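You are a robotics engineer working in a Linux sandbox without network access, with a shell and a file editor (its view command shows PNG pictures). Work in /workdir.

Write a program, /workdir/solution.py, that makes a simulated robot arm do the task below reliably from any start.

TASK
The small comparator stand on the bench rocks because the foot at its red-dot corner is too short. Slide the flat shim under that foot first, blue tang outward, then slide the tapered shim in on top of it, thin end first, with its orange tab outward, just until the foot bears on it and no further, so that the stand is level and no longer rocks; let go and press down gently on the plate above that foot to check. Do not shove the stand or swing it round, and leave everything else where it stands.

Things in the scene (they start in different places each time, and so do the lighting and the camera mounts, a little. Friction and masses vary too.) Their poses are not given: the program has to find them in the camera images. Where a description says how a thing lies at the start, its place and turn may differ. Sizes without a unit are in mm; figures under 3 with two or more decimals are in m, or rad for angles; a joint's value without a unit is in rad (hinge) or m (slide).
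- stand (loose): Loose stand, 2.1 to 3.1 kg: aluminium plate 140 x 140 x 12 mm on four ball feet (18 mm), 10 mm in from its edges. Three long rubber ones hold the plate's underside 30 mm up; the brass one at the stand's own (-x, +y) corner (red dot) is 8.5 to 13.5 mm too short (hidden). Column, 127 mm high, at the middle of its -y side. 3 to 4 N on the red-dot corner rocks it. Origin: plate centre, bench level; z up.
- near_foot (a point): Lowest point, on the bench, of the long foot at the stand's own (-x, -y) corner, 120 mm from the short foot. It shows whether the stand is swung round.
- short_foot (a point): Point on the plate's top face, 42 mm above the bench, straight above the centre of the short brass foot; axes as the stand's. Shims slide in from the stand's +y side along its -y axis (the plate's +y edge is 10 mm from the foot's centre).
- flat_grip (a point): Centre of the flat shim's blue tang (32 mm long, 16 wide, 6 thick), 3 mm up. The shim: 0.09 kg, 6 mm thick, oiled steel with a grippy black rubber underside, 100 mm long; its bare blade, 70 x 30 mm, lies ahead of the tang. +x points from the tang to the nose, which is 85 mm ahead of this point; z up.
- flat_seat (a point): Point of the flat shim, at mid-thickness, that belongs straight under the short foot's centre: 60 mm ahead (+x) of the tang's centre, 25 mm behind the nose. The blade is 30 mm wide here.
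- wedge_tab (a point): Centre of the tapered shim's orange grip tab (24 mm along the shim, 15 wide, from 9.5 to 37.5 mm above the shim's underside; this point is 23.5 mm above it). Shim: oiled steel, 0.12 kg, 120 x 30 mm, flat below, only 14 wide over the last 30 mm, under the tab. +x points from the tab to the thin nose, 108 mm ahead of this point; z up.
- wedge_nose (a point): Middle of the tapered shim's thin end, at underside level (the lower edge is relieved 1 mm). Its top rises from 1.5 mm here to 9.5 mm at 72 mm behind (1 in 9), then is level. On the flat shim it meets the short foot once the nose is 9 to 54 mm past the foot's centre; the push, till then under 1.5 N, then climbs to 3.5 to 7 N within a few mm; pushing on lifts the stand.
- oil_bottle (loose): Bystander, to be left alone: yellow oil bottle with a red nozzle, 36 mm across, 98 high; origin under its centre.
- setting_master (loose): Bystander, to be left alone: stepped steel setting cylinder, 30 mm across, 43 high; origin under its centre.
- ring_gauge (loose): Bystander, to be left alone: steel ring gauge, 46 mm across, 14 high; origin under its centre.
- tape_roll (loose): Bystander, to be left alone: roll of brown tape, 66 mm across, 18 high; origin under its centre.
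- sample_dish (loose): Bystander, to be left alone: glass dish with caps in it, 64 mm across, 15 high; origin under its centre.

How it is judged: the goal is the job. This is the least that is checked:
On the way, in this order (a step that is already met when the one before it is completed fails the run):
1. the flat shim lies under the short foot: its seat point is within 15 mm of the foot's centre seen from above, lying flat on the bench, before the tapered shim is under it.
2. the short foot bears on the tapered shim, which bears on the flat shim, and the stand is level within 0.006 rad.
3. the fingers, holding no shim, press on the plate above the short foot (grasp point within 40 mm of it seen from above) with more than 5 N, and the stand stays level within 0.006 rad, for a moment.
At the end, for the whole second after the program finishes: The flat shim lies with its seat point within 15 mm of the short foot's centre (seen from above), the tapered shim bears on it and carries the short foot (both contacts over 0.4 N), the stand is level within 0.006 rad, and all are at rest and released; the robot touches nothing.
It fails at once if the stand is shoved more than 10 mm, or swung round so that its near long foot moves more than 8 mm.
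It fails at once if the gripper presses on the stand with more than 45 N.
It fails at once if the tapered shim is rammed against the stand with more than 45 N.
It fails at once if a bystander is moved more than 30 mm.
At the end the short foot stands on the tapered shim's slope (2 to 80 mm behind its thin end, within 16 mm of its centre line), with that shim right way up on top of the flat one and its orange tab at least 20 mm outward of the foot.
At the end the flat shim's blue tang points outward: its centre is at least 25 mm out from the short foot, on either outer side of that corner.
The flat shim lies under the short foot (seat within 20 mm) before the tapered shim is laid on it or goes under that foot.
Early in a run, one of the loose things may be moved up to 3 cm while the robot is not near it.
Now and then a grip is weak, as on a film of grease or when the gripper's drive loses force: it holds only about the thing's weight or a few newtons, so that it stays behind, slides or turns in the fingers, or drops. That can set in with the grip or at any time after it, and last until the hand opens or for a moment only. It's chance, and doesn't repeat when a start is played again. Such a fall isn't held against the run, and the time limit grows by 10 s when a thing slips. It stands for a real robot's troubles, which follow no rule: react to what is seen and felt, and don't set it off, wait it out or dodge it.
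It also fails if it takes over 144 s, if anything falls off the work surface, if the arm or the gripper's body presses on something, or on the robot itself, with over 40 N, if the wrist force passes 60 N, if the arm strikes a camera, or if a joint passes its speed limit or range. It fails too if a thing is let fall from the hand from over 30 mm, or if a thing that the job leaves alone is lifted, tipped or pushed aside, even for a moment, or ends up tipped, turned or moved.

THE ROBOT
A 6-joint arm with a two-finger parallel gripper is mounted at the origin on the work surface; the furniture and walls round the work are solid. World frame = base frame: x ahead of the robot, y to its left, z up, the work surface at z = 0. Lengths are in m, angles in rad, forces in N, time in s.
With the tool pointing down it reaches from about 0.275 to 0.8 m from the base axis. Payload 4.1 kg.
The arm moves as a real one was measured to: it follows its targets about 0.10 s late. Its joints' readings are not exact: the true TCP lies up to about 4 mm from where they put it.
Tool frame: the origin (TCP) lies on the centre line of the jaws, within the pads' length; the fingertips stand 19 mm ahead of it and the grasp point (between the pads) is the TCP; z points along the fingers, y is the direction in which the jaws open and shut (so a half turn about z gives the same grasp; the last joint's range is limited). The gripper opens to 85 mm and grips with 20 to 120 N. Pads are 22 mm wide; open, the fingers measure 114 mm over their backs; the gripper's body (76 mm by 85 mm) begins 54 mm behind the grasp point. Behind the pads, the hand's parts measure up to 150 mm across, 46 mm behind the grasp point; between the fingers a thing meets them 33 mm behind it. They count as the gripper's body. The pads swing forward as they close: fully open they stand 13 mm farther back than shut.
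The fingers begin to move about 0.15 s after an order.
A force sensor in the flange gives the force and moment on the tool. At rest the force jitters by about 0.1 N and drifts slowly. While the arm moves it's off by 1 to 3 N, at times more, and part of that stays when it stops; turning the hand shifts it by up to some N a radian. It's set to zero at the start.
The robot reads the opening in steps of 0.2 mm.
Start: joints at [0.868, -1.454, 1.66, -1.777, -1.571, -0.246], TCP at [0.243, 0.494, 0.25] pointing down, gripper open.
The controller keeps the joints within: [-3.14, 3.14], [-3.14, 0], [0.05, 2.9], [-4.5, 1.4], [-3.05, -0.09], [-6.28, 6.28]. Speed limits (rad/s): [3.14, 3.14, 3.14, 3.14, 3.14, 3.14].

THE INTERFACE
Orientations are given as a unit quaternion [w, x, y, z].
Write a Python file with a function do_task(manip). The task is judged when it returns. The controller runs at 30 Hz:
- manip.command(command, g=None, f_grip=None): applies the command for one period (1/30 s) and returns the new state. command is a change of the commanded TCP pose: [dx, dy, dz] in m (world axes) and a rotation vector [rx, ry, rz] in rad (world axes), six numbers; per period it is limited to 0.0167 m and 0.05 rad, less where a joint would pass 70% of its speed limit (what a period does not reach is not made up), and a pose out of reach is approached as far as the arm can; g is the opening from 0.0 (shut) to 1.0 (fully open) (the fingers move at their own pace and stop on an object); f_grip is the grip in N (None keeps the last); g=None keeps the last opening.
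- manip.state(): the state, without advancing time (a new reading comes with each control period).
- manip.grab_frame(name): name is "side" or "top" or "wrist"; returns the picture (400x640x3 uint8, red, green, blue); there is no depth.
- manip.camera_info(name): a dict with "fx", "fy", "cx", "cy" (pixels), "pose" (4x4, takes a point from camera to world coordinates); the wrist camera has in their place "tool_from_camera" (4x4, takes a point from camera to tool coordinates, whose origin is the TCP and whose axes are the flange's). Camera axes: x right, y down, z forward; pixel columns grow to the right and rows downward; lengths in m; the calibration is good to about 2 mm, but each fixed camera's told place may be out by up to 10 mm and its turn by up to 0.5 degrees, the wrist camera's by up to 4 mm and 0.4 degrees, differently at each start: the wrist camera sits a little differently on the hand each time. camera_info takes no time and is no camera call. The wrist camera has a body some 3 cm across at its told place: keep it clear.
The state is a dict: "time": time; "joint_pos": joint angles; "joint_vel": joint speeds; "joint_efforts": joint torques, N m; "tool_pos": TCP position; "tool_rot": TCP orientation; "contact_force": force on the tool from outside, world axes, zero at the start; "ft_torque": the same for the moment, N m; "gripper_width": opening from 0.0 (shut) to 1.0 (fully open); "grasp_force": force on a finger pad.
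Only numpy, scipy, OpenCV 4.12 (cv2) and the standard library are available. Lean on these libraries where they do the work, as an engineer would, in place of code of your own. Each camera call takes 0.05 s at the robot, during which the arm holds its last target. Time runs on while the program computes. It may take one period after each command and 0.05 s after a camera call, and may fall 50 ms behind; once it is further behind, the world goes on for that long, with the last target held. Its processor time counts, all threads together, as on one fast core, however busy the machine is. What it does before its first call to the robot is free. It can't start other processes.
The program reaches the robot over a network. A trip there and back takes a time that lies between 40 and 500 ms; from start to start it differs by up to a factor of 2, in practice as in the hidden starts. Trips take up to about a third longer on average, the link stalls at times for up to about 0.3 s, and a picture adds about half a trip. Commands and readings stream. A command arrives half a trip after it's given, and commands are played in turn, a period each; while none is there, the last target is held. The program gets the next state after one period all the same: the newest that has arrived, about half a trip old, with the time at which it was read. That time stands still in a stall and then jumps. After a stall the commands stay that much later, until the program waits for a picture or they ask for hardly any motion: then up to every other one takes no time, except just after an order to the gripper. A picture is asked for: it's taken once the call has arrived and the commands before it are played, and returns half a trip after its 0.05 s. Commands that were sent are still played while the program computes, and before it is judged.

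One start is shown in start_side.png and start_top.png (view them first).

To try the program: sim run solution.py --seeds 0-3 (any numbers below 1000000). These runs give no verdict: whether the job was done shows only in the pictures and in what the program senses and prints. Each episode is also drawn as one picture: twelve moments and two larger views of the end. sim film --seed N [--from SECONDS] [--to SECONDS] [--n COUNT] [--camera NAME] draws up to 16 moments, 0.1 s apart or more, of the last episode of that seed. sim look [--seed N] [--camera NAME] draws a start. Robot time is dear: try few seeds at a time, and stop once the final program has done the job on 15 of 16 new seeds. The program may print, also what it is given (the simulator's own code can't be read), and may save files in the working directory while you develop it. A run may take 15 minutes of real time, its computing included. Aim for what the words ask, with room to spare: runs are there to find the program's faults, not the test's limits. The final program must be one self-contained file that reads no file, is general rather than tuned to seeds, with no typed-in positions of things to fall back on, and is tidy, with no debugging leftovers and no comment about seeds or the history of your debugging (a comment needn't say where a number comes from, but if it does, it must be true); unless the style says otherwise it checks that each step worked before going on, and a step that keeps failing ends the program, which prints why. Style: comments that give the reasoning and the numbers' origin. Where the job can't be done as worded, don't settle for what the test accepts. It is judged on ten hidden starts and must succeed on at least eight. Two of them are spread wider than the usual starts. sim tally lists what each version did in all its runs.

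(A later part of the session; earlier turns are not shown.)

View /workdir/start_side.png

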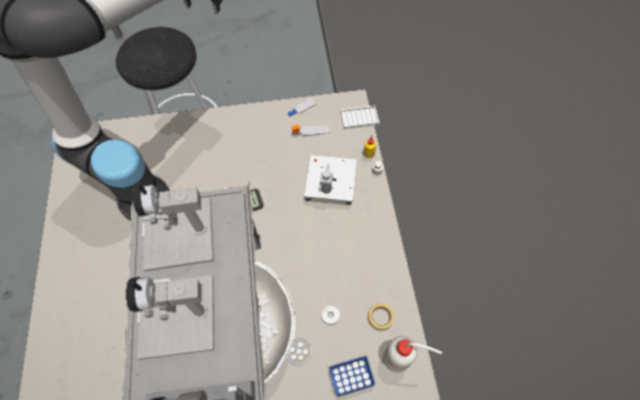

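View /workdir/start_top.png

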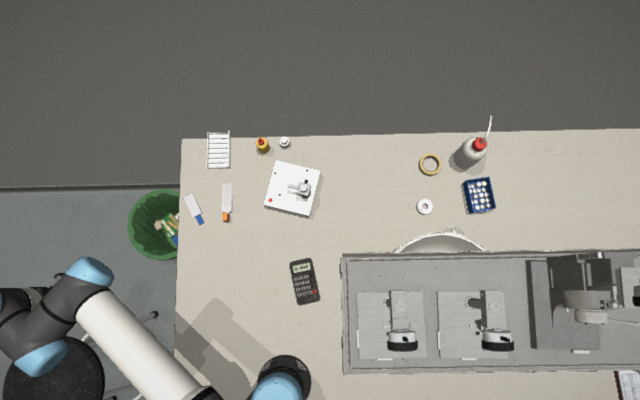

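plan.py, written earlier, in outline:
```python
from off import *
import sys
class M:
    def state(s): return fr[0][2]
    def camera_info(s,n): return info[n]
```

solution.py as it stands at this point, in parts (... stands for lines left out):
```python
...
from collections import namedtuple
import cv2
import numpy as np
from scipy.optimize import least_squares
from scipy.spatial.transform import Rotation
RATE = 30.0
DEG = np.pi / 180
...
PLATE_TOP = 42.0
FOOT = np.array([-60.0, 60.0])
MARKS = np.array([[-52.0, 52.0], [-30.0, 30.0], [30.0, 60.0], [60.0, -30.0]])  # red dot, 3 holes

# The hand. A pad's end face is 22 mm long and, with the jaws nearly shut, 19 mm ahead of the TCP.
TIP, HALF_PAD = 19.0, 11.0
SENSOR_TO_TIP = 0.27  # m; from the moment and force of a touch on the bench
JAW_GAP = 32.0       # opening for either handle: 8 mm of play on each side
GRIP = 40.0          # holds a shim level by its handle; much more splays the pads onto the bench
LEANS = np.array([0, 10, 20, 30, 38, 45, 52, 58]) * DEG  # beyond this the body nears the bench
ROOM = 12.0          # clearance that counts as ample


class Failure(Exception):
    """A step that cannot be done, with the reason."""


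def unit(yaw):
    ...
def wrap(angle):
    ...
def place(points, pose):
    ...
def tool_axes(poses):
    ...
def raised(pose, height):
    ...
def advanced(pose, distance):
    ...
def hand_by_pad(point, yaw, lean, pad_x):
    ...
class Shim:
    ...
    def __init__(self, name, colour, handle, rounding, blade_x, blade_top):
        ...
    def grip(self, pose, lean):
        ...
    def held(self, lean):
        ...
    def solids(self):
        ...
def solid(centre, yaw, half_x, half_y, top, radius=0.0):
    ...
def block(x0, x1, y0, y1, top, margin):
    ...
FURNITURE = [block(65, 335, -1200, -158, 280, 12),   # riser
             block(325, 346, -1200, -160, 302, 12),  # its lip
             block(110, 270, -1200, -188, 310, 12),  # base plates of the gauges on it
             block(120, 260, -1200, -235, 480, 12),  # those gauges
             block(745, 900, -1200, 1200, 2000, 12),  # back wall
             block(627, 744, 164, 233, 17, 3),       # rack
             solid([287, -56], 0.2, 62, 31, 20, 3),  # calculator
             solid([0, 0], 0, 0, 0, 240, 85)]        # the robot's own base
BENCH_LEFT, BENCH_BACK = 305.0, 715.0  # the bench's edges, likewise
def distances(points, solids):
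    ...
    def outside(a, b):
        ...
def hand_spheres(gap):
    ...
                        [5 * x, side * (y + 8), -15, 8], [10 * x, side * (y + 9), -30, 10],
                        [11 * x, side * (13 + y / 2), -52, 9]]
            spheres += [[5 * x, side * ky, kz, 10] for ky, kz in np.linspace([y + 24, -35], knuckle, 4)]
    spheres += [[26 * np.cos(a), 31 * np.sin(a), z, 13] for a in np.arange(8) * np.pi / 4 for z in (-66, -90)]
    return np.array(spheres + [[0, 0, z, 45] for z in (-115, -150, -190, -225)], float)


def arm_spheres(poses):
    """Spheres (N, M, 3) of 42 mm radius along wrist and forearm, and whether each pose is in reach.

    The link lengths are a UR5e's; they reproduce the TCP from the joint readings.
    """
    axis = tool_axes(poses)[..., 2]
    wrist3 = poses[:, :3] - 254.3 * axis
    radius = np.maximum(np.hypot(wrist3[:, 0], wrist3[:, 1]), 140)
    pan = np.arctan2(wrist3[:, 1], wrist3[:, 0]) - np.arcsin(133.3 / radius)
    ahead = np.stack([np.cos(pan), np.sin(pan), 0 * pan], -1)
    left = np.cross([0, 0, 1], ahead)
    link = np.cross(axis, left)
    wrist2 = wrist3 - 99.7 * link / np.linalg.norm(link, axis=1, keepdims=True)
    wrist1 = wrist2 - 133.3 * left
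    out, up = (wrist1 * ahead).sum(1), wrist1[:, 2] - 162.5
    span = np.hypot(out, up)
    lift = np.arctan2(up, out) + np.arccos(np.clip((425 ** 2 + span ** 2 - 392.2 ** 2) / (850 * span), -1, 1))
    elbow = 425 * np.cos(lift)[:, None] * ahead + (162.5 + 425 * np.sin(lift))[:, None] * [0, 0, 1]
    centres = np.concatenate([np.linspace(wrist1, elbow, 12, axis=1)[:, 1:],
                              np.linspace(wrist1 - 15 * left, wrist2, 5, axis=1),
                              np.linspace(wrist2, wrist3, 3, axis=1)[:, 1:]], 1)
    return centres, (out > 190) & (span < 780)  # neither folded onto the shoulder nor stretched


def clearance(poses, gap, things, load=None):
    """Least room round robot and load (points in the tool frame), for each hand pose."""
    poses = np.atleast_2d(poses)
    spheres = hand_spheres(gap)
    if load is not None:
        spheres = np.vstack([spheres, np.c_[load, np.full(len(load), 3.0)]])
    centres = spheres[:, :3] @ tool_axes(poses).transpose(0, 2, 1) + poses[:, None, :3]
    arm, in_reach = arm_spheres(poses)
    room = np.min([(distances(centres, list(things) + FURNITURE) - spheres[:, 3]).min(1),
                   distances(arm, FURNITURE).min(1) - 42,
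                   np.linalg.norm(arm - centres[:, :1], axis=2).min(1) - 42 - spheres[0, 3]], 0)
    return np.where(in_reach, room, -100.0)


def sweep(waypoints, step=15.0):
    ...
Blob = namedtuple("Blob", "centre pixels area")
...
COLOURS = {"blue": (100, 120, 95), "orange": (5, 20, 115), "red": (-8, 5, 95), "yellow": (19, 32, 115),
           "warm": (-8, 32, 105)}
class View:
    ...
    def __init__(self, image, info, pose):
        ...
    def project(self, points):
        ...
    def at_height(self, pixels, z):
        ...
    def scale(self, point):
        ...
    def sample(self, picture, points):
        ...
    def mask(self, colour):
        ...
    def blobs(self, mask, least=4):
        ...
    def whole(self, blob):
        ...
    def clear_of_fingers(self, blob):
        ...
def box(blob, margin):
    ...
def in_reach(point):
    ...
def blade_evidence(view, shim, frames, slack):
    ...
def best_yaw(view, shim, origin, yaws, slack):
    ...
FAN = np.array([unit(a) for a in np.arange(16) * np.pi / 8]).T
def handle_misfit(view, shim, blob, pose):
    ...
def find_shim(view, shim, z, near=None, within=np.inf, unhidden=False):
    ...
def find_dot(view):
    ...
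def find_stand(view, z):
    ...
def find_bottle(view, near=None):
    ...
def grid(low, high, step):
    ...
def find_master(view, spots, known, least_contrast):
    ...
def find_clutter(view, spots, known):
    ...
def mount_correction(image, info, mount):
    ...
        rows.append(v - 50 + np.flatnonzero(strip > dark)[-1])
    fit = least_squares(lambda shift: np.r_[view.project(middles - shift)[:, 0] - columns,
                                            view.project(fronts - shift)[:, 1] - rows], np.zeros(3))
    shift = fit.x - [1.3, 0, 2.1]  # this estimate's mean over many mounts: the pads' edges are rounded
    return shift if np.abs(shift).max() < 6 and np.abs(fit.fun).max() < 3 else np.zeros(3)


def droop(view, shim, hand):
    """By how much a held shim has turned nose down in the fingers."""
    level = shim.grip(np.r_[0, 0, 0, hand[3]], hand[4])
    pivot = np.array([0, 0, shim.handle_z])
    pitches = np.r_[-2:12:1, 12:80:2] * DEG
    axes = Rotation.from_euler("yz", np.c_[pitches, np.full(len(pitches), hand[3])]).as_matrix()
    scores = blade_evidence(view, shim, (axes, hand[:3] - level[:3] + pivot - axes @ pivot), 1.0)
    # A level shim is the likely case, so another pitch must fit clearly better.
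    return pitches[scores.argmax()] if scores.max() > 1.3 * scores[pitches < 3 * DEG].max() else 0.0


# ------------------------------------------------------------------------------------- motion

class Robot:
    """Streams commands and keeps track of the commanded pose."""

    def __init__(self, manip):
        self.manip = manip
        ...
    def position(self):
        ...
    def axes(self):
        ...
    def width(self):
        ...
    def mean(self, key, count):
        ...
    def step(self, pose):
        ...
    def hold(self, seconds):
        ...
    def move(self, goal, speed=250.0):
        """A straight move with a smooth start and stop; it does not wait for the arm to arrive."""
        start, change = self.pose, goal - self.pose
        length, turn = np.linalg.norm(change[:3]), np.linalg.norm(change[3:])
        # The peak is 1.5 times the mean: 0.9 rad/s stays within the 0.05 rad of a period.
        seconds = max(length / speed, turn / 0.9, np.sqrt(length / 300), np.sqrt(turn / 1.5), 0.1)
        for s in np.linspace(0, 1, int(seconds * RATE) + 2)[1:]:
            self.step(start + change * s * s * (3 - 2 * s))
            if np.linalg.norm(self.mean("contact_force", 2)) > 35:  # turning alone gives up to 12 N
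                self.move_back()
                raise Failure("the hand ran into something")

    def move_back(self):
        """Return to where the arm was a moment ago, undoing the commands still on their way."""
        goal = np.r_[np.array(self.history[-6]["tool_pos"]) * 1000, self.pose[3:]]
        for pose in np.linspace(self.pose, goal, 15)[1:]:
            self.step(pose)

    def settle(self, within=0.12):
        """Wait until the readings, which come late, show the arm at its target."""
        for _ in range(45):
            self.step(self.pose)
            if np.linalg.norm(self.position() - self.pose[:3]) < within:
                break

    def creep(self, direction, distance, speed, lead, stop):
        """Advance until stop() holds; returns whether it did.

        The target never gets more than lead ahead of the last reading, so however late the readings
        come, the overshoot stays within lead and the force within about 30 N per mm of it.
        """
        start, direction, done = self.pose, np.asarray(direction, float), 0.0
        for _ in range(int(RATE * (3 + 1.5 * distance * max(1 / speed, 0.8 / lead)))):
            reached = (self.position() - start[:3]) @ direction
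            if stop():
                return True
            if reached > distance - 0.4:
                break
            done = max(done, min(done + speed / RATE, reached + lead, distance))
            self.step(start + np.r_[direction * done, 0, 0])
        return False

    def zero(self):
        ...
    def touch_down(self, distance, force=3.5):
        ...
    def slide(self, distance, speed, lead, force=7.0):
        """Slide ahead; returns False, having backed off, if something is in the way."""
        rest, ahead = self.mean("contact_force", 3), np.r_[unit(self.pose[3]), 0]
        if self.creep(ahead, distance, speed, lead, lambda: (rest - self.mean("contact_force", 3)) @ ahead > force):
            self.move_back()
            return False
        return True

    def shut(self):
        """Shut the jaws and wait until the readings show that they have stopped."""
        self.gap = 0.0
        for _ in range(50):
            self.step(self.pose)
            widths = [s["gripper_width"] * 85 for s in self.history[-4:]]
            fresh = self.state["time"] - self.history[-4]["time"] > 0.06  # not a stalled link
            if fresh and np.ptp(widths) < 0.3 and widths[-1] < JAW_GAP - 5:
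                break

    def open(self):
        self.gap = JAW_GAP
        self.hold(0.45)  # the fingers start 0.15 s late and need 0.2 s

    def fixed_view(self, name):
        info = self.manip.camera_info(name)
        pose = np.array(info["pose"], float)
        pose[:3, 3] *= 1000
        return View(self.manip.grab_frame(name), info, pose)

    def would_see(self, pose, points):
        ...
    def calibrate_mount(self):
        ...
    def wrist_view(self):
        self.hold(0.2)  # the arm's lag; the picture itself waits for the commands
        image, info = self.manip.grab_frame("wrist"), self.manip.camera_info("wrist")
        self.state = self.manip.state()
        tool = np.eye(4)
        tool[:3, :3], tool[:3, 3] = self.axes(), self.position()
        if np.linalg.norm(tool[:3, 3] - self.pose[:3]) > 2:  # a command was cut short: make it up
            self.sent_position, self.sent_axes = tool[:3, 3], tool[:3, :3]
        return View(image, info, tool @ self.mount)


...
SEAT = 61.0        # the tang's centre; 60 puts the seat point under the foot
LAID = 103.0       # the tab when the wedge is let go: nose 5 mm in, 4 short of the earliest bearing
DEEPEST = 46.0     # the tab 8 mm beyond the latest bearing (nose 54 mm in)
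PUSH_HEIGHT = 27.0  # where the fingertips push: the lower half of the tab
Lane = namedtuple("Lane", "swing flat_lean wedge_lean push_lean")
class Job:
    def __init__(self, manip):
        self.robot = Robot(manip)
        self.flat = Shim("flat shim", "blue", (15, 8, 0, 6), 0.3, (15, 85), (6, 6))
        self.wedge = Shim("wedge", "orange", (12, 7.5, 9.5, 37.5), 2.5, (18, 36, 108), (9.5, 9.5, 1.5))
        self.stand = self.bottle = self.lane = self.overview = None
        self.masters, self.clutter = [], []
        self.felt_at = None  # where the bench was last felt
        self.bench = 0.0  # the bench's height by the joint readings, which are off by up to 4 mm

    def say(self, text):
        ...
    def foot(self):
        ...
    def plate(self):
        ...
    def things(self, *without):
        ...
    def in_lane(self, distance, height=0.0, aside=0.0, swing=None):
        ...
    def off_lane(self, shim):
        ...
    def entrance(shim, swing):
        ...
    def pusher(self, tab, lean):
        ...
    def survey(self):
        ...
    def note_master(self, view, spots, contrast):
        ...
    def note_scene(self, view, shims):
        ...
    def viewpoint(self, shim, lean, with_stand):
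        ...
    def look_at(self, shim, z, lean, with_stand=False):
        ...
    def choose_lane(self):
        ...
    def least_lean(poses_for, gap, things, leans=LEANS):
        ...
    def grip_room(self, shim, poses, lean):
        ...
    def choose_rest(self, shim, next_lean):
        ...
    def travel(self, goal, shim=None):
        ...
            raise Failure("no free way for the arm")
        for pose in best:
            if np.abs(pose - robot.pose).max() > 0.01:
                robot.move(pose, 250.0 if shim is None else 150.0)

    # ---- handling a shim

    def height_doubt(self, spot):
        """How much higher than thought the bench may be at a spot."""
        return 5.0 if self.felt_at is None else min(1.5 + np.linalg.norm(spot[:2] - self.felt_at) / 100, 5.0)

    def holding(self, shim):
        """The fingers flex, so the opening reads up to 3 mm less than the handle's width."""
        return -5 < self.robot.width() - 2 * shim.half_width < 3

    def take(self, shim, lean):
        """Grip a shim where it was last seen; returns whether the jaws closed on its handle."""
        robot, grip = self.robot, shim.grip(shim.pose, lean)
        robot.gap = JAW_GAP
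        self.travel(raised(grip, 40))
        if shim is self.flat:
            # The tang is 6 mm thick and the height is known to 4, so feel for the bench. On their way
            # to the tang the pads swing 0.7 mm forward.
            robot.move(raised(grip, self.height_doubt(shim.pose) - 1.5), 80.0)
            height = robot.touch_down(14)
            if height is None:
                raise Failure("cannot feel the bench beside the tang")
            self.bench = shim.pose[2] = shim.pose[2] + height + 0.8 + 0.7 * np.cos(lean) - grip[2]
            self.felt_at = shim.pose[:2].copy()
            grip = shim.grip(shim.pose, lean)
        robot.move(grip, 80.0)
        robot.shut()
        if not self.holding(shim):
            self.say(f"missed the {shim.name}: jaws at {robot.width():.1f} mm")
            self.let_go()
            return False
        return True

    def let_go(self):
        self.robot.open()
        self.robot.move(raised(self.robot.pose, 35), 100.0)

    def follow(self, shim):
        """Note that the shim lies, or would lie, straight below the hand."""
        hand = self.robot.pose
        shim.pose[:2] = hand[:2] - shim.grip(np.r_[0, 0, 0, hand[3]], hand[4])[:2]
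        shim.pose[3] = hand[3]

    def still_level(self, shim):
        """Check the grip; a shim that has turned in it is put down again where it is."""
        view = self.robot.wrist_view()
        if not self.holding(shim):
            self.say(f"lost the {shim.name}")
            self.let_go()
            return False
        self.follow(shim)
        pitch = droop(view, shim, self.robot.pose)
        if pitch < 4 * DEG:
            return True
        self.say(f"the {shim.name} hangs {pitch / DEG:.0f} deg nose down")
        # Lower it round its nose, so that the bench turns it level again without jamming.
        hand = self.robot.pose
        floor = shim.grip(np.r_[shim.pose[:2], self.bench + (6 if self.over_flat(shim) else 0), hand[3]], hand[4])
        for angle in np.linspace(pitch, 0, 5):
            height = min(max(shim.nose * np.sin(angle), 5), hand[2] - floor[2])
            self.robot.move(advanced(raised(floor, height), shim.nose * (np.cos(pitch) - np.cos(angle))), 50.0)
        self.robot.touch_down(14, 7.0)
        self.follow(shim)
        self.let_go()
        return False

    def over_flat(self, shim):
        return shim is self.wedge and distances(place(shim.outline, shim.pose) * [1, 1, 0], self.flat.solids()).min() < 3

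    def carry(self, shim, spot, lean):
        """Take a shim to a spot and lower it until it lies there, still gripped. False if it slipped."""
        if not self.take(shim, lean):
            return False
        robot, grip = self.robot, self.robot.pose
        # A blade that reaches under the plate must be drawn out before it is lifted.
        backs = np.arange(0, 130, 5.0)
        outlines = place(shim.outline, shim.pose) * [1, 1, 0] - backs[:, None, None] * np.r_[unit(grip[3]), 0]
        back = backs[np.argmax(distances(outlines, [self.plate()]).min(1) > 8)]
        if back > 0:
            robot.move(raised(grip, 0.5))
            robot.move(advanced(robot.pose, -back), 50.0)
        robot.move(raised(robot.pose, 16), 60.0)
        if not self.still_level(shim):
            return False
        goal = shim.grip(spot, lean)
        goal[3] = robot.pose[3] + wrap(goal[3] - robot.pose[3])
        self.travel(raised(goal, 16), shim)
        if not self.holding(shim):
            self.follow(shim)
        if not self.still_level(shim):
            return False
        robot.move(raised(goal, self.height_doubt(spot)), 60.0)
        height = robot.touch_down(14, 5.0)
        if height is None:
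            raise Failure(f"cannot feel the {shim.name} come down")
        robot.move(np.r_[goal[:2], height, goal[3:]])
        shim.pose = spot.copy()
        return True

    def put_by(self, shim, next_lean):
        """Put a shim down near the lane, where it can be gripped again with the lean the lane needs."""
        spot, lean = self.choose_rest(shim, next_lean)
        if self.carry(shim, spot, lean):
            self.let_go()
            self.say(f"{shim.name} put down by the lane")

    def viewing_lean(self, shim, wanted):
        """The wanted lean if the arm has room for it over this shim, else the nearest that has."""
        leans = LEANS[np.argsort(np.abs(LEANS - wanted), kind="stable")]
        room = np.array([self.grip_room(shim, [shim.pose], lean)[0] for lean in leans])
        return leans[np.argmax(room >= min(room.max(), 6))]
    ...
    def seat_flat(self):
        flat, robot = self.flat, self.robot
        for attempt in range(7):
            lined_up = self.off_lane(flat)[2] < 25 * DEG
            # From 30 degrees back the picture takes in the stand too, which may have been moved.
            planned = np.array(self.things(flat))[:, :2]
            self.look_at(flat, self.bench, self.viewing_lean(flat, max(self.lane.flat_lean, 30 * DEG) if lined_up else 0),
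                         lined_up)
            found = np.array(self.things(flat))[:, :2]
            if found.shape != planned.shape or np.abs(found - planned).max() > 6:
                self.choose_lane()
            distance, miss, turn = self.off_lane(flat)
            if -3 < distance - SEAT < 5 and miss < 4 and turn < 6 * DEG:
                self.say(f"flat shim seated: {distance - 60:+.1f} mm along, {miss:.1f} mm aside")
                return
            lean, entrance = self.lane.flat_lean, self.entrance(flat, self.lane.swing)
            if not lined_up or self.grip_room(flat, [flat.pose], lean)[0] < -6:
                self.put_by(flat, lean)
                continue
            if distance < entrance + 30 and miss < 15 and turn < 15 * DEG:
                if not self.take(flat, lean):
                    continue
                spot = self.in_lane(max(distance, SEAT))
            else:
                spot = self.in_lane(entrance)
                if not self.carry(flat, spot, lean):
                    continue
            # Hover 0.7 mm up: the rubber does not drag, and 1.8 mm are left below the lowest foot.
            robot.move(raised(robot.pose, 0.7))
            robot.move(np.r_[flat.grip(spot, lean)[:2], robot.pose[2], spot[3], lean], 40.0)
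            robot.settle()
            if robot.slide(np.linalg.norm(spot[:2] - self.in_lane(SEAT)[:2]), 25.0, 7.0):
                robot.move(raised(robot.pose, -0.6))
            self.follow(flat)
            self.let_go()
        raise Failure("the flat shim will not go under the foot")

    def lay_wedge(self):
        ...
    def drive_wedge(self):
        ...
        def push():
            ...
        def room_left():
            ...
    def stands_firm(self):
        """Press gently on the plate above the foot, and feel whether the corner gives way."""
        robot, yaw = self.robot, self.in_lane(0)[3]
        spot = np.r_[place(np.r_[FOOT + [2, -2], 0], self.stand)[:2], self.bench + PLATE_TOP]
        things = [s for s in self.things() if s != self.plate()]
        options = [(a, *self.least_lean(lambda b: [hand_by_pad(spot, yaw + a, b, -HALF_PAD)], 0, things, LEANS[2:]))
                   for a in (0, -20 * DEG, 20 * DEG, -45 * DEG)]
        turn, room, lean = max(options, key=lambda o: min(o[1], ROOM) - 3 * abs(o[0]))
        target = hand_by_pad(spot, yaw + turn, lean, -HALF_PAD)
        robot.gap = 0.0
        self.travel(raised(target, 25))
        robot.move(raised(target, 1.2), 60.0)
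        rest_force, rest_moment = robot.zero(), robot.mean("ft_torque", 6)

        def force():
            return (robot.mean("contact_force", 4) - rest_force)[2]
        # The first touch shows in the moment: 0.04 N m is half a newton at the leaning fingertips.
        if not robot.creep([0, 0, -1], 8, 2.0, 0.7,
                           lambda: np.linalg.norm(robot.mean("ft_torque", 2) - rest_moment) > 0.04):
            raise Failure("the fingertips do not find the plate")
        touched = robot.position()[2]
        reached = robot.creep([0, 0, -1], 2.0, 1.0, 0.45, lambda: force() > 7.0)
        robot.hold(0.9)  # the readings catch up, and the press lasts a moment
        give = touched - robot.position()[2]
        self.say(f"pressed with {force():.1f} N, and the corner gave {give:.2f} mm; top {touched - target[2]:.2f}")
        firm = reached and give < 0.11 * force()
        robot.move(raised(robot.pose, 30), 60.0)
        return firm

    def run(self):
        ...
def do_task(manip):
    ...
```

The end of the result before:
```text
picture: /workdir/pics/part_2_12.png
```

```bash
cd /workdir; python3 - <<'E'
s=open('/workdir/solution.py').read()
def rep(a,b):
    global s
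    assert s.count(a)>=1,a
    s=s.replace(a,b)
def between(a,b,new):
    global s
    i=s.index(a);j=s.index(b,i);s=s[:i]+new+s[j:]
between("def arm_spheres","def clearance",'''Arm = namedtuple("Arm", "centres angles in_reach")


def arm_at(poses):
    """For each hand pose: spheres of 42 mm radius along wrist and forearm, and joints 1 to 4.

    The link lengths are a UR5e's; they reproduce the TCP from the joint readings.
    """
    axis = tool_axes(poses)[..., 2]
    wrist3 = poses[:, :3] - 254.3 * axis
    radius = np.maximum(np.hypot(wrist3[:, 0], wrist3[:, 1]), 140)
    pan = np.arctan2(wrist3[:, 1], wrist3[:, 0]) - np.arcsin(133.3 / radius)
    ahead = np.stack([np.cos(pan), np.sin(pan), 0 * pan], -1)
    left = np.cross([0, 0, 1], ahead)
    link = np.cross(axis, left)
    wrist2 = wrist3 - 99.7 * link / np.linalg.norm(link, axis=1, keepdims=True)
    wrist1 = wrist2 - 133.3 * left
    out, up = (wrist1 * ahead).sum(1), wrist1[:, 2] - 162.5
    span = np.hypot(out, up)
    lift = np.arctan2(up, out) + np.arccos(np.clip((425 ** 2 + span ** 2 - 392.2 ** 2) / (850 * span), -1, 1))
    elbow = 425 * np.cos(lift)[:, None] * ahead + (162.5 + 425 * np.sin(lift))[:, None] * [0, 0, 1]
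    forearm = np.arctan2(up - 425 * np.sin(lift), out - 425 * np.cos(lift))
    centres = np.concatenate([np.linspace(wrist1, elbow, 12, axis=1)[:, 1:],
                              np.linspace(wrist1 - 15 * left, wrist2, 5, axis=1),
                              np.linspace(wrist2, wrist3, 3, axis=1)[:, 1:]], 1)
    angles = np.c_[pan, lift, lift - forearm, np.arctan2(link[:, 2], (link * ahead).sum(1)) - forearm]
    return Arm(centres, angles, (out > 190) & (span < 780))  # neither folded onto the shoulder nor stretched


''')
rep("    arm, in_reach = arm_spheres(poses)\n","    arm = arm_at(poses)\n")
rep("distances(arm, FURNITURE)","distances(arm.centres, FURNITURE)");rep("np.linalg.norm(arm - centres","np.linalg.norm(arm.centres - centres")
rep("np.where(in_reach, room","np.where(arm.in_reach, room")
rep('''        # The peak is 1.5 times the mean: 0.9 rad/s stays within the 0.05 rad of a period.
        seconds = max(length / speed, turn / 0.9, np.sqrt(length / 300), np.sqrt(turn / 1.5), 0.1)
''','''        joints = 8 * np.abs(np.diff(arm_at(np.linspace(start, goal, 9)).angles, axis=0)).max(0)
        # The peak speed is 1.5 times the mean. It stays below what the controller passes:
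        # 1.5 rad/s for the tool and 2.2 rad/s for a joint (the last one adds pan and turn).
        seconds = max(length / speed, turn / 0.9, joints.max() / 1.2, (joints[0] + turn) / 1.3,
                      np.sqrt(length / 300), np.sqrt(turn / 1.5), 0.1)
''')
between("    def settle(self","    def creep",'''    def settle(self, within=0.12):
        """Wait until the readings, which come late, show the arm at its target."""
        for _ in range(45):
            self.step(self.pose)
            if np.linalg.norm(self.position() - self.pose[:3]) < within:
                return

    def make_up(self):
        """With the arm at rest: if a command was cut short, have the next one make up for it."""
        turn = Rotation.from_matrix(self.axes() @ self.sent_axes.T).magnitude()
        if np.linalg.norm(self.position() - self.sent_position) > 1 or turn > 0.006:
            self.sent_position, self.sent_axes = self.position(), self.axes()

''')
rep('''        if np.linalg.norm(tool[:3, 3] - self.pose[:3]) > 2:  # a command was cut short: make it up
            self.sent_position, self.sent_axes = tool[:3, 3], tool[:3, :3]
''','''        self.make_up()
''')
between("    def shut(self","    def fixed_view",'''    def jaws(self, gap):
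        self.gap = gap
        self.hold(0.45)  # the fingers start 0.15 s late and need 0.2 s

''')
between("def droop(","# ------------------------------------------------------------------------------------- motion",'''def handle_rows(view, shim):
    """The picture rows at which a gripped handle begins and ends between the pads, or None."""
    blobs = [b for b in view.blobs(view.mask(shim.colour), 300) if abs(b.centre[0] - 350) < 45 and b.centre[1] > 200]
    if not blobs:
        return None
    blob = max(blobs, key=lambda b: b.area)
    columns, rows = blob.pixels.T
    middle = [rows[columns == c] for c in int(blob.centre[0]) + np.arange(-6, 7)]
    return np.mean([(r.min(), r.max()) for r in middle if len(r)], 0)


''')
between("    def height_doubt","    def put_by",'''    def take(self, shim, lean):
        """Grip a shim where it was last seen. Returns how its handle sits in the picture, or None."""
        robot, grip = self.robot, shim.grip(shim.pose, lean)
        robot.gap = JAW_GAP
        self.travel(raised(grip, 40))
        if shim is self.flat:
            # The tang is 6 mm thick and the height is known to 4, so feel for the bench. That is met
            # 0.8 mm below the grip, and 0.7 more since the pads swing forward as they close.
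            below = 0.8 + 0.7 * np.cos(lean)
            robot.move(raised(grip, self.height_doubt(grip, self.felt_from) - below), 80.0)
            height = robot.touch_down(14)
            if height is None:
                raise Failure("cannot feel the bench beside the tang")
            self.say(f"FELT {height + below - grip[2]:.2f} doubt {self.height_doubt(grip, self.felt_from):.1f} lean {lean/DEG:.0f}")
            self.bench = shim.pose[2] = shim.pose[2] + height + below - grip[2]
            grip = self.felt_from = shim.grip(shim.pose, lean)
        robot.move(grip, 80.0)
        robot.jaws(0.0)
        rows = handle_rows(robot.wrist_view(), shim)
        if rows is None or not self.holding(shim):
            self.say(f"no firm grip on the {shim.name}: {robot.width():.1f} mm, {robot.state['grasp_force']:.0f} N")
            self.let_go()
            return None
        return rows

    @staticmethod
    def height_doubt(hand, known):
        """How far the height readings at one hand pose may differ from those at another."""
        if known is None:
            return 5.0
        return min(1.5 + np.linalg.norm((hand - known)[:2]) / 100 + 2 * abs(hand[4] - known[4]), 5.0)

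    def holding(self, shim):
        """The fingers flex, so the opening reads about 2 mm less than the handle's width."""
        return -5 < self.robot.width() - 2 * shim.half_width < 3 and self.robot.state["grasp_force"] > GRIP / 2

    def let_go(self):
        self.robot.jaws(JAW_GAP)
        self.robot.move(raised(self.robot.pose, 35), 100.0)

    def follow(self, shim):
        """Note that the shim lies, or would lie, straight below the hand."""
        hand = self.robot.pose
        shim.pose[:2] = hand[:2] - shim.grip(np.r_[0, 0, 0, hand[3]], hand[4])[:2]
        shim.pose[3] = hand[3]

    def slipped(self, shim, rows):
        """Whether a shim has slid or turned in the fingers since it was gripped, or is gone."""
        now = handle_rows(self.robot.wrist_view(), shim)
        self.say(f"ROWS {None if now is None else np.round(now - rows, 1)}")
        if now is not None:
            self.follow(shim)
        if now is not None and np.abs(now - rows).max() < 2.0 and self.holding(shim):
            return False
        self.say(f"the {shim.name} has slipped")
        return True

    def over_flat(self, shim):
        return shim is self.wedge and distances(place(shim.outline, shim.pose) * [1, 1, 0], self.flat.solids()).min() < 3

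    def carry(self, shim, spot, lean):
        """Take a shim to a spot and lower it until it lies there, still gripped. False if it slipped.

        A shim that has slipped is let go at once: it is on the bench already, or LIFT above it.
        """
        perched = self.over_flat(shim)  # then it may lie anywhere up to 6 mm lower than thought
        rows = self.take(shim, lean)
        if rows is None:
            return False
        robot, grip = self.robot, self.robot.pose
        # A blade that reaches under the plate must be drawn out before it is lifted.
        backs = np.arange(0, 130, 5.0)
        outlines = place(shim.outline, shim.pose) * [1, 1, 0] - backs[:, None, None] * np.r_[unit(grip[3]), 0]
        back = backs[np.argmax(distances(outlines, [self.plate()]).min(1) > 8)]
        if back > 0:
            robot.move(raised(grip, 0.7))
            robot.move(advanced(robot.pose, -back), 50.0)
        robot.move(raised(robot.pose, LIFT), 60.0)
        goal = shim.grip(spot, lean)
        goal[3] = robot.pose[3] + wrap(goal[3] - robot.pose[3])
        if not self.slipped(shim, rows):
            self.travel(raised(goal, LIFT), shim)
            if not self.slipped(shim, rows):
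                doubt = self.height_doubt(goal, grip)
                robot.move(raised(goal, doubt + 6 * perched), 60.0)
                height = robot.touch_down(18, 4.5)
                if height is None:
                    raise Failure(f"cannot feel the {shim.name} come down")
                self.say(f"DOWN {height - goal[2]:.2f} doubt {doubt:.1f}")
                robot.move(np.r_[goal[:2], height, goal[3:]])
                shim.pose = spot.copy()
                return True
        self.let_go()
        return False

''')
rep("self.felt_at = None  # where the bench was last felt","self.felt_from = None  # the hand's pose when the bench was last felt")
rep("if not self.take(flat, lean):","if self.take(flat, lean) is None:")
rep("ROOM = 12.0 ","LIFT = 14.0          # a shim is carried this low where it can be, so that a slip does no harm\nROOM = 12.0 ")
rep("reached = robot.creep([0, 0, -1], 2.0, 1.0, 0.45, lambda: force() > 7.0)","reached = robot.creep([0, 0, -1], 2.5, 0.6, 3.0, lambda: force() > 6.5)")
rep("            if reached > distance - 0.4:\n                break\n","            if reached > distance - 0.4:\n                break\n")
open('/workdir/solution.py','w').write(s)
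E
cat > mock.py <<'E'
# planner-only dry run over the surveyed layouts: no physics, no robot time
from plan import *
import io,contextlib
class R(S.Robot):
    def step(s,p): s.pose=p;s.n+=1;s.trace.append((p,s.gap));s.state=dict(s.state,tool_pos=p[:3]/1000,time=s.n/30,gripper_width=max(s.gap,14)/85);s.history.append(s.state)
    def touch_down(s,d,f=0): s.hold(2.5);return s.job.expect
class J(S.Job):
    def look_at(s,shim,z,lean,with_stand=False):
        s.robot.gap=S.JAW_GAP;s.travel(s.viewpoint(shim,lean,with_stand));s.robot.hold(.9);shim.pose[2]=z;return .2
    def take(s,shim,lean):
        g=shim.grip(shim.pose,lean);s.robot.gap=S.JAW_GAP;s.travel(S.raised(g,40));s.robot.move(g);s.robot.hold(1.5+3*(shim is s.flat));s.robot.gap=0;s.out.append('take %s %.0f room %.0f'%(shim.name[0],lean/S.DEG,s.grip_room(shim,[shim.pose],lean)[0]));return 1
    def slipped(s,shim,r): s.robot.hold(.9);s.follow(shim);return False
    def carry(s,shim,spot,lean): s.expect=shim.grip(spot,lean)[2];return S.Job.carry(s,shim,spot,lean)
    def travel(s,goal,shim=None):
        k=len(s.robot.trace);z=s.robot.pose[2];S.Job.travel(s,goal,shim);P=np.array([t[0] for t in s.robot.trace[k:]])
        if len(P)==0: return
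        r=S.clearance(P,max(14,s.robot.gap),s.things(shim),None if shim is None else shim.held(goal[4])).min()
        if shim is not None and P[:,2].max()-max(z,goal[2])>1: s.out.append('HIGH %.0f'%(P[:,2].max()-max(z,goal[2])))
        if r<2: s.out.append('tight %.0f'%r)
for s in (map(int,sys.argv[1:]) if len(sys.argv)>1 else range(60)):
    fc=S.find_clutter;S.find_clutter=lambda *a:[];j0,v,im=setup(s);S.find_clutter=fc
    j=J(M());r=j.robot=R(M());r.n=0;r.trace=[];r.job=j;j.out=[];j.stand,j.bottle=j0.stand,j0.bottle;j.flat.pose,j.wedge.pose=j0.flat.pose,j0.wedge.pose
    j.note_master(v,S.grid((300,-300),(720,300),4),.05);r.pose=j.overview=np.array([500,0,360,0,.17]);r.n=150
    try:
        with contextlib.redirect_stdout(io.StringIO()):
            j.choose_lane();j.seat_flat();j.lay_wedge()
            for f in (j.drive_wedge,j.stands_firm):
                try: f()
                except S.Failure as e:
                    if 'free' in str(e): raise
                    if f==j.drive_wedge:
                        j.wedge.pose=j.in_lane(54,6);r.pose=S.raised(S.advanced(j.pusher(j.wedge.pose,j.lane.push_lean),-6),35)
                    else: r.pose=S.raised(r.pose,38)
            j.look_at(j.wedge,6,j.viewing_lean(j.wedge,max(j.lane.push_lean,.52)),True)
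    except S.Failure as e: j.out.append('FAIL '+str(e))
    print(s,np.round(np.array(j.lane or [0])/S.DEG),'t %.0f'%(r.n/30),'; '.join(j.out))
E
python3 mock.py
```

```text
0 [ 0. 10.  0. 20.] t 66 take f 0 room 47; take f 10 room 45; take w 0 room 78
1 [ 0. 30. 20. 30.] t 63 take f 10 room 25; HIGH 25; take f 30 room 34; take w 20 room 78
2 [ 0.  0.  0. 20.] t 64 take f 0 room 78; take f 0 room 30; take w 0 room 63
3 [ 0. 20. 10. 20.] t 63 take f 10 room 78; take f 20 room 55; take w 10 room 78
4 [ 0.  0.  0. 20.] t 62 take f 0 room 41; take f 0 room 66; take w 0 room 78
5 [ 0.  0.  0. 20.] t 63 take f 0 room 27; take f 0 room 51; take w 0 room 78
6 [16. 10.  0. 20.] t 84 take f 0 room 78; take f 10 room 54; take w 0 room -1; take w 0 room 78; take w 0 room 78
7 [-16.  20.  10.  20.] t 67 take f 0 room 78; HIGH 25; tight -11; tight -10; take f 20 room 12; take w 10 room 4; HIGH 50; tight -22; tight -21
8 [ 0. 10.  0. 20.] t 65 take f 0 room 27; take f 10 room 46; take w 0 room 78
9 [ 0. 10.  0. 20.] t 63 take f 0 room 78; take f 10 room 27; take w 0 room 78
10 [ 0. 30. 20. 30.] t 64 take f 20 room 22; take f 30 room 50; take w 20 room 78
11 [ 0. 30. 20. 20.] t 69 take f 0 room 70; take f 30 room 59; take w 20 room 78
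12 [64. 20. 10. 20.] t 62 take f 10 room 20; HIGH 50; take f 20 room 14; take w 10 room 57
13 [ 0. 10.  0. 20.] t 62 take f 0 room 53; take f 10 room 42; take w 0 room 78
14 [ 0. 58. 52. 58.] t 69 take f 45 room 58; take f 58 room 28; tight -100; tight -100; take w 52 room 44; tight 1
15 [ 0.  0.  0. 20.] t 65 take f 0 room 48; take f 0 room 40; take w 0 room 65; HIGH 25
16 [ 0. 10.  0. 20.] t 65 take f 0 room 78; take f 10 room 41; take w 0 room 60
17 [16. 10.  0. 20.] t 63 take f 0 room 76; take f 10 room 12; take w 0 room 72
18 [24. 10.  0. 20.] t 63 take f 0 room 78; HIGH 50; take f 10 room 13; take w 0 room 60
19 [ 0. 20. 10. 20.] t 64 take f 0 room 19; tight -3; take f 20 room 46; take w 10 room 78
20 [-8. 10. 10. 20.] t 63 take f 0 room 78; HIGH 50; take f 10 room 15; take w 10 room 44
21 [ 0. 20. 10. 20.] t 63 take f 10 room 55; take f 20 room 50; take w 10 room 78
22 [ 0. 30. 20. 20.] t 69 take f 0 room 78; take f 30 room 66; take w 20 room 73; tight -5
23 [ 8. 10.  0. 20.] t 68 take f 38 room 6; HIGH 50; take f 10 room 34; take w 0 room 56
24 [ 0. 38. 30. 38.] t 64 take f 20 room 59; take f 38 room 75; take w 30 room 78
25 [ 0. 30. 20. 30.] t 64 take f 10 room 78; take f 30 room 52; take w 20 room 63
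26 [-8. 30. 20. 20.] t 65 take f 10 room 78; take f 30 room 21; take w 20 room 36
27 [40. 20. 10. 20.] t 66 take f 0 room 78; HIGH 50; tight -100; tight -100; take f 20 room 14; take w 10 room 45
28 [ 0.  0.  0. 20.] t 64 take f 0 room 46; take f 0 room 53; take w 0 room 78; HIGH 25
29 [ 0. 20. 10. 20.] t 63 take f 0 room 69; take f 20 room 78; take w 10 room 78
30 [ 0. 20. 20. 20.] t 62 take f 10 room 25; take f 20 room 55; take w 20 room 78
31 [24. 38. 30. 38.] t 68 take f 10 room 78; take f 38 room 42; take w 30 room 7
32 [32. 10.  0. 20.] t 63 take f 0 room 43; take f 10 room 54; take w 0 room 60
33 [ 0.  0.  0. 20.] t 63 take f 0 room 48; take f 0 room 48; take w 0 room 78
34 [ 0. 10.  0. 20.] t 64 take f 0 room 53; HIGH 25; take f 10 room 68; take w 0 room 78
35 [ 0. 20. 10. 20.] t 63 take f 10 room 29; take f 20 room 47; take w 10 room 48
36 [40. 10.  0. 20.] t 62 take f 0 room 78; take f 10 room 41; take w 0 room 33
37 [ 0. 38. 30. 38.] t 63 take f 20 room 34; take f 38 room 53; take w 30 room 78
38 [ 0. 45. 38. 38.] t 65 take f 30 room 14; HIGH 25; take f 45 room 44; tight -100; tight -100; take w 38 room 67
39 [16. 10.  0. 20.] t 63 take f 0 room 78; take f 10 room 15; take w 0 room 42
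40 [ 0.  0.  0. 20.] t 66 take f 0 room 78; HIGH 50; take f 0 room 30; take w 0 room 76; tight -5
41 [ 0. 20. 10. 20.] t 61 take f 10 room 15; HIGH 50; take f 20 room 27; take w 10 room 70
42 [ 0. 30. 20. 20.] t 69 take f 0 room 34; take f 30 room 48; take w 20 room 78
43 [ 0. 38. 30. 38.] t 69 take f 10 room 42; HIGH 50; take f 38 room 61; take w 30 room 78
44 [-8. 30. 20. 30.] t 62 take f 20 room 37; take f 30 room 19; take w 20 room 78
45 [ 0. 10.  0. 20.] t 62 take f 0 room 38; take f 10 room 76; take w 0 room 78
46 [ 0. 52. 45. 52.] t 71 take f 10 room 13; take f 52 room 26; take w 45 room 78
47 [ 0.  0.  0. 20.] t 66 take f 0 room 23; HIGH 50; take f 0 room 24; take w 0 room 78
48 [ 0. 20. 10. 20.] t 65 take f 0 room 67; take f 20 room 67; take w 10 room 78
49 [ 0. 10.  0. 20.] t 62 take f 0 room 37; take f 10 room 66; take w 0 room 78
50 [ 0. 20. 10. 20.] t 62 take f 0 room 18; take f 20 room 34; take w 10 room 78
51 [ 0. 10.  0. 20.] t 64 take f 0 room 73; take f 10 room 56; take w 0 room 78
52 [24. 20. 10. 20.] t 64 take f 0 room 78; take f 20 room 23; take w 10 room 78
53 [ 0. 20. 10. 20.] t 66 take f 0 room 32; take f 20 room 71; take w 10 room 78
54 [32. 10. 10. 20.] t 53 take f 10 room 18; HIGH 50; take w 10 room 61
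55 [-8. 10.  0. 20.] t 63 take f 0 room 37; HIGH 25; take f 10 room 52; take w 0 room 78
56 [ 0. 30. 20. 30.] t 64 take f 10 room 18; take f 30 room 50; take w 20 room 78
57 [ 0. 30. 20. 30.] t 63 take f 20 room 78; HIGH 25; take f 30 room 48; take w 20 room 6
58 [ 0.  0.  0. 20.] t 64 take f 0 room 28; take f 0 room 16; take w 0 room 78
59 [ 0. 38. 30. 30.] t 62 take f 20 room 78; take f 38 room 68; take w 30 room 69; tight -2
```

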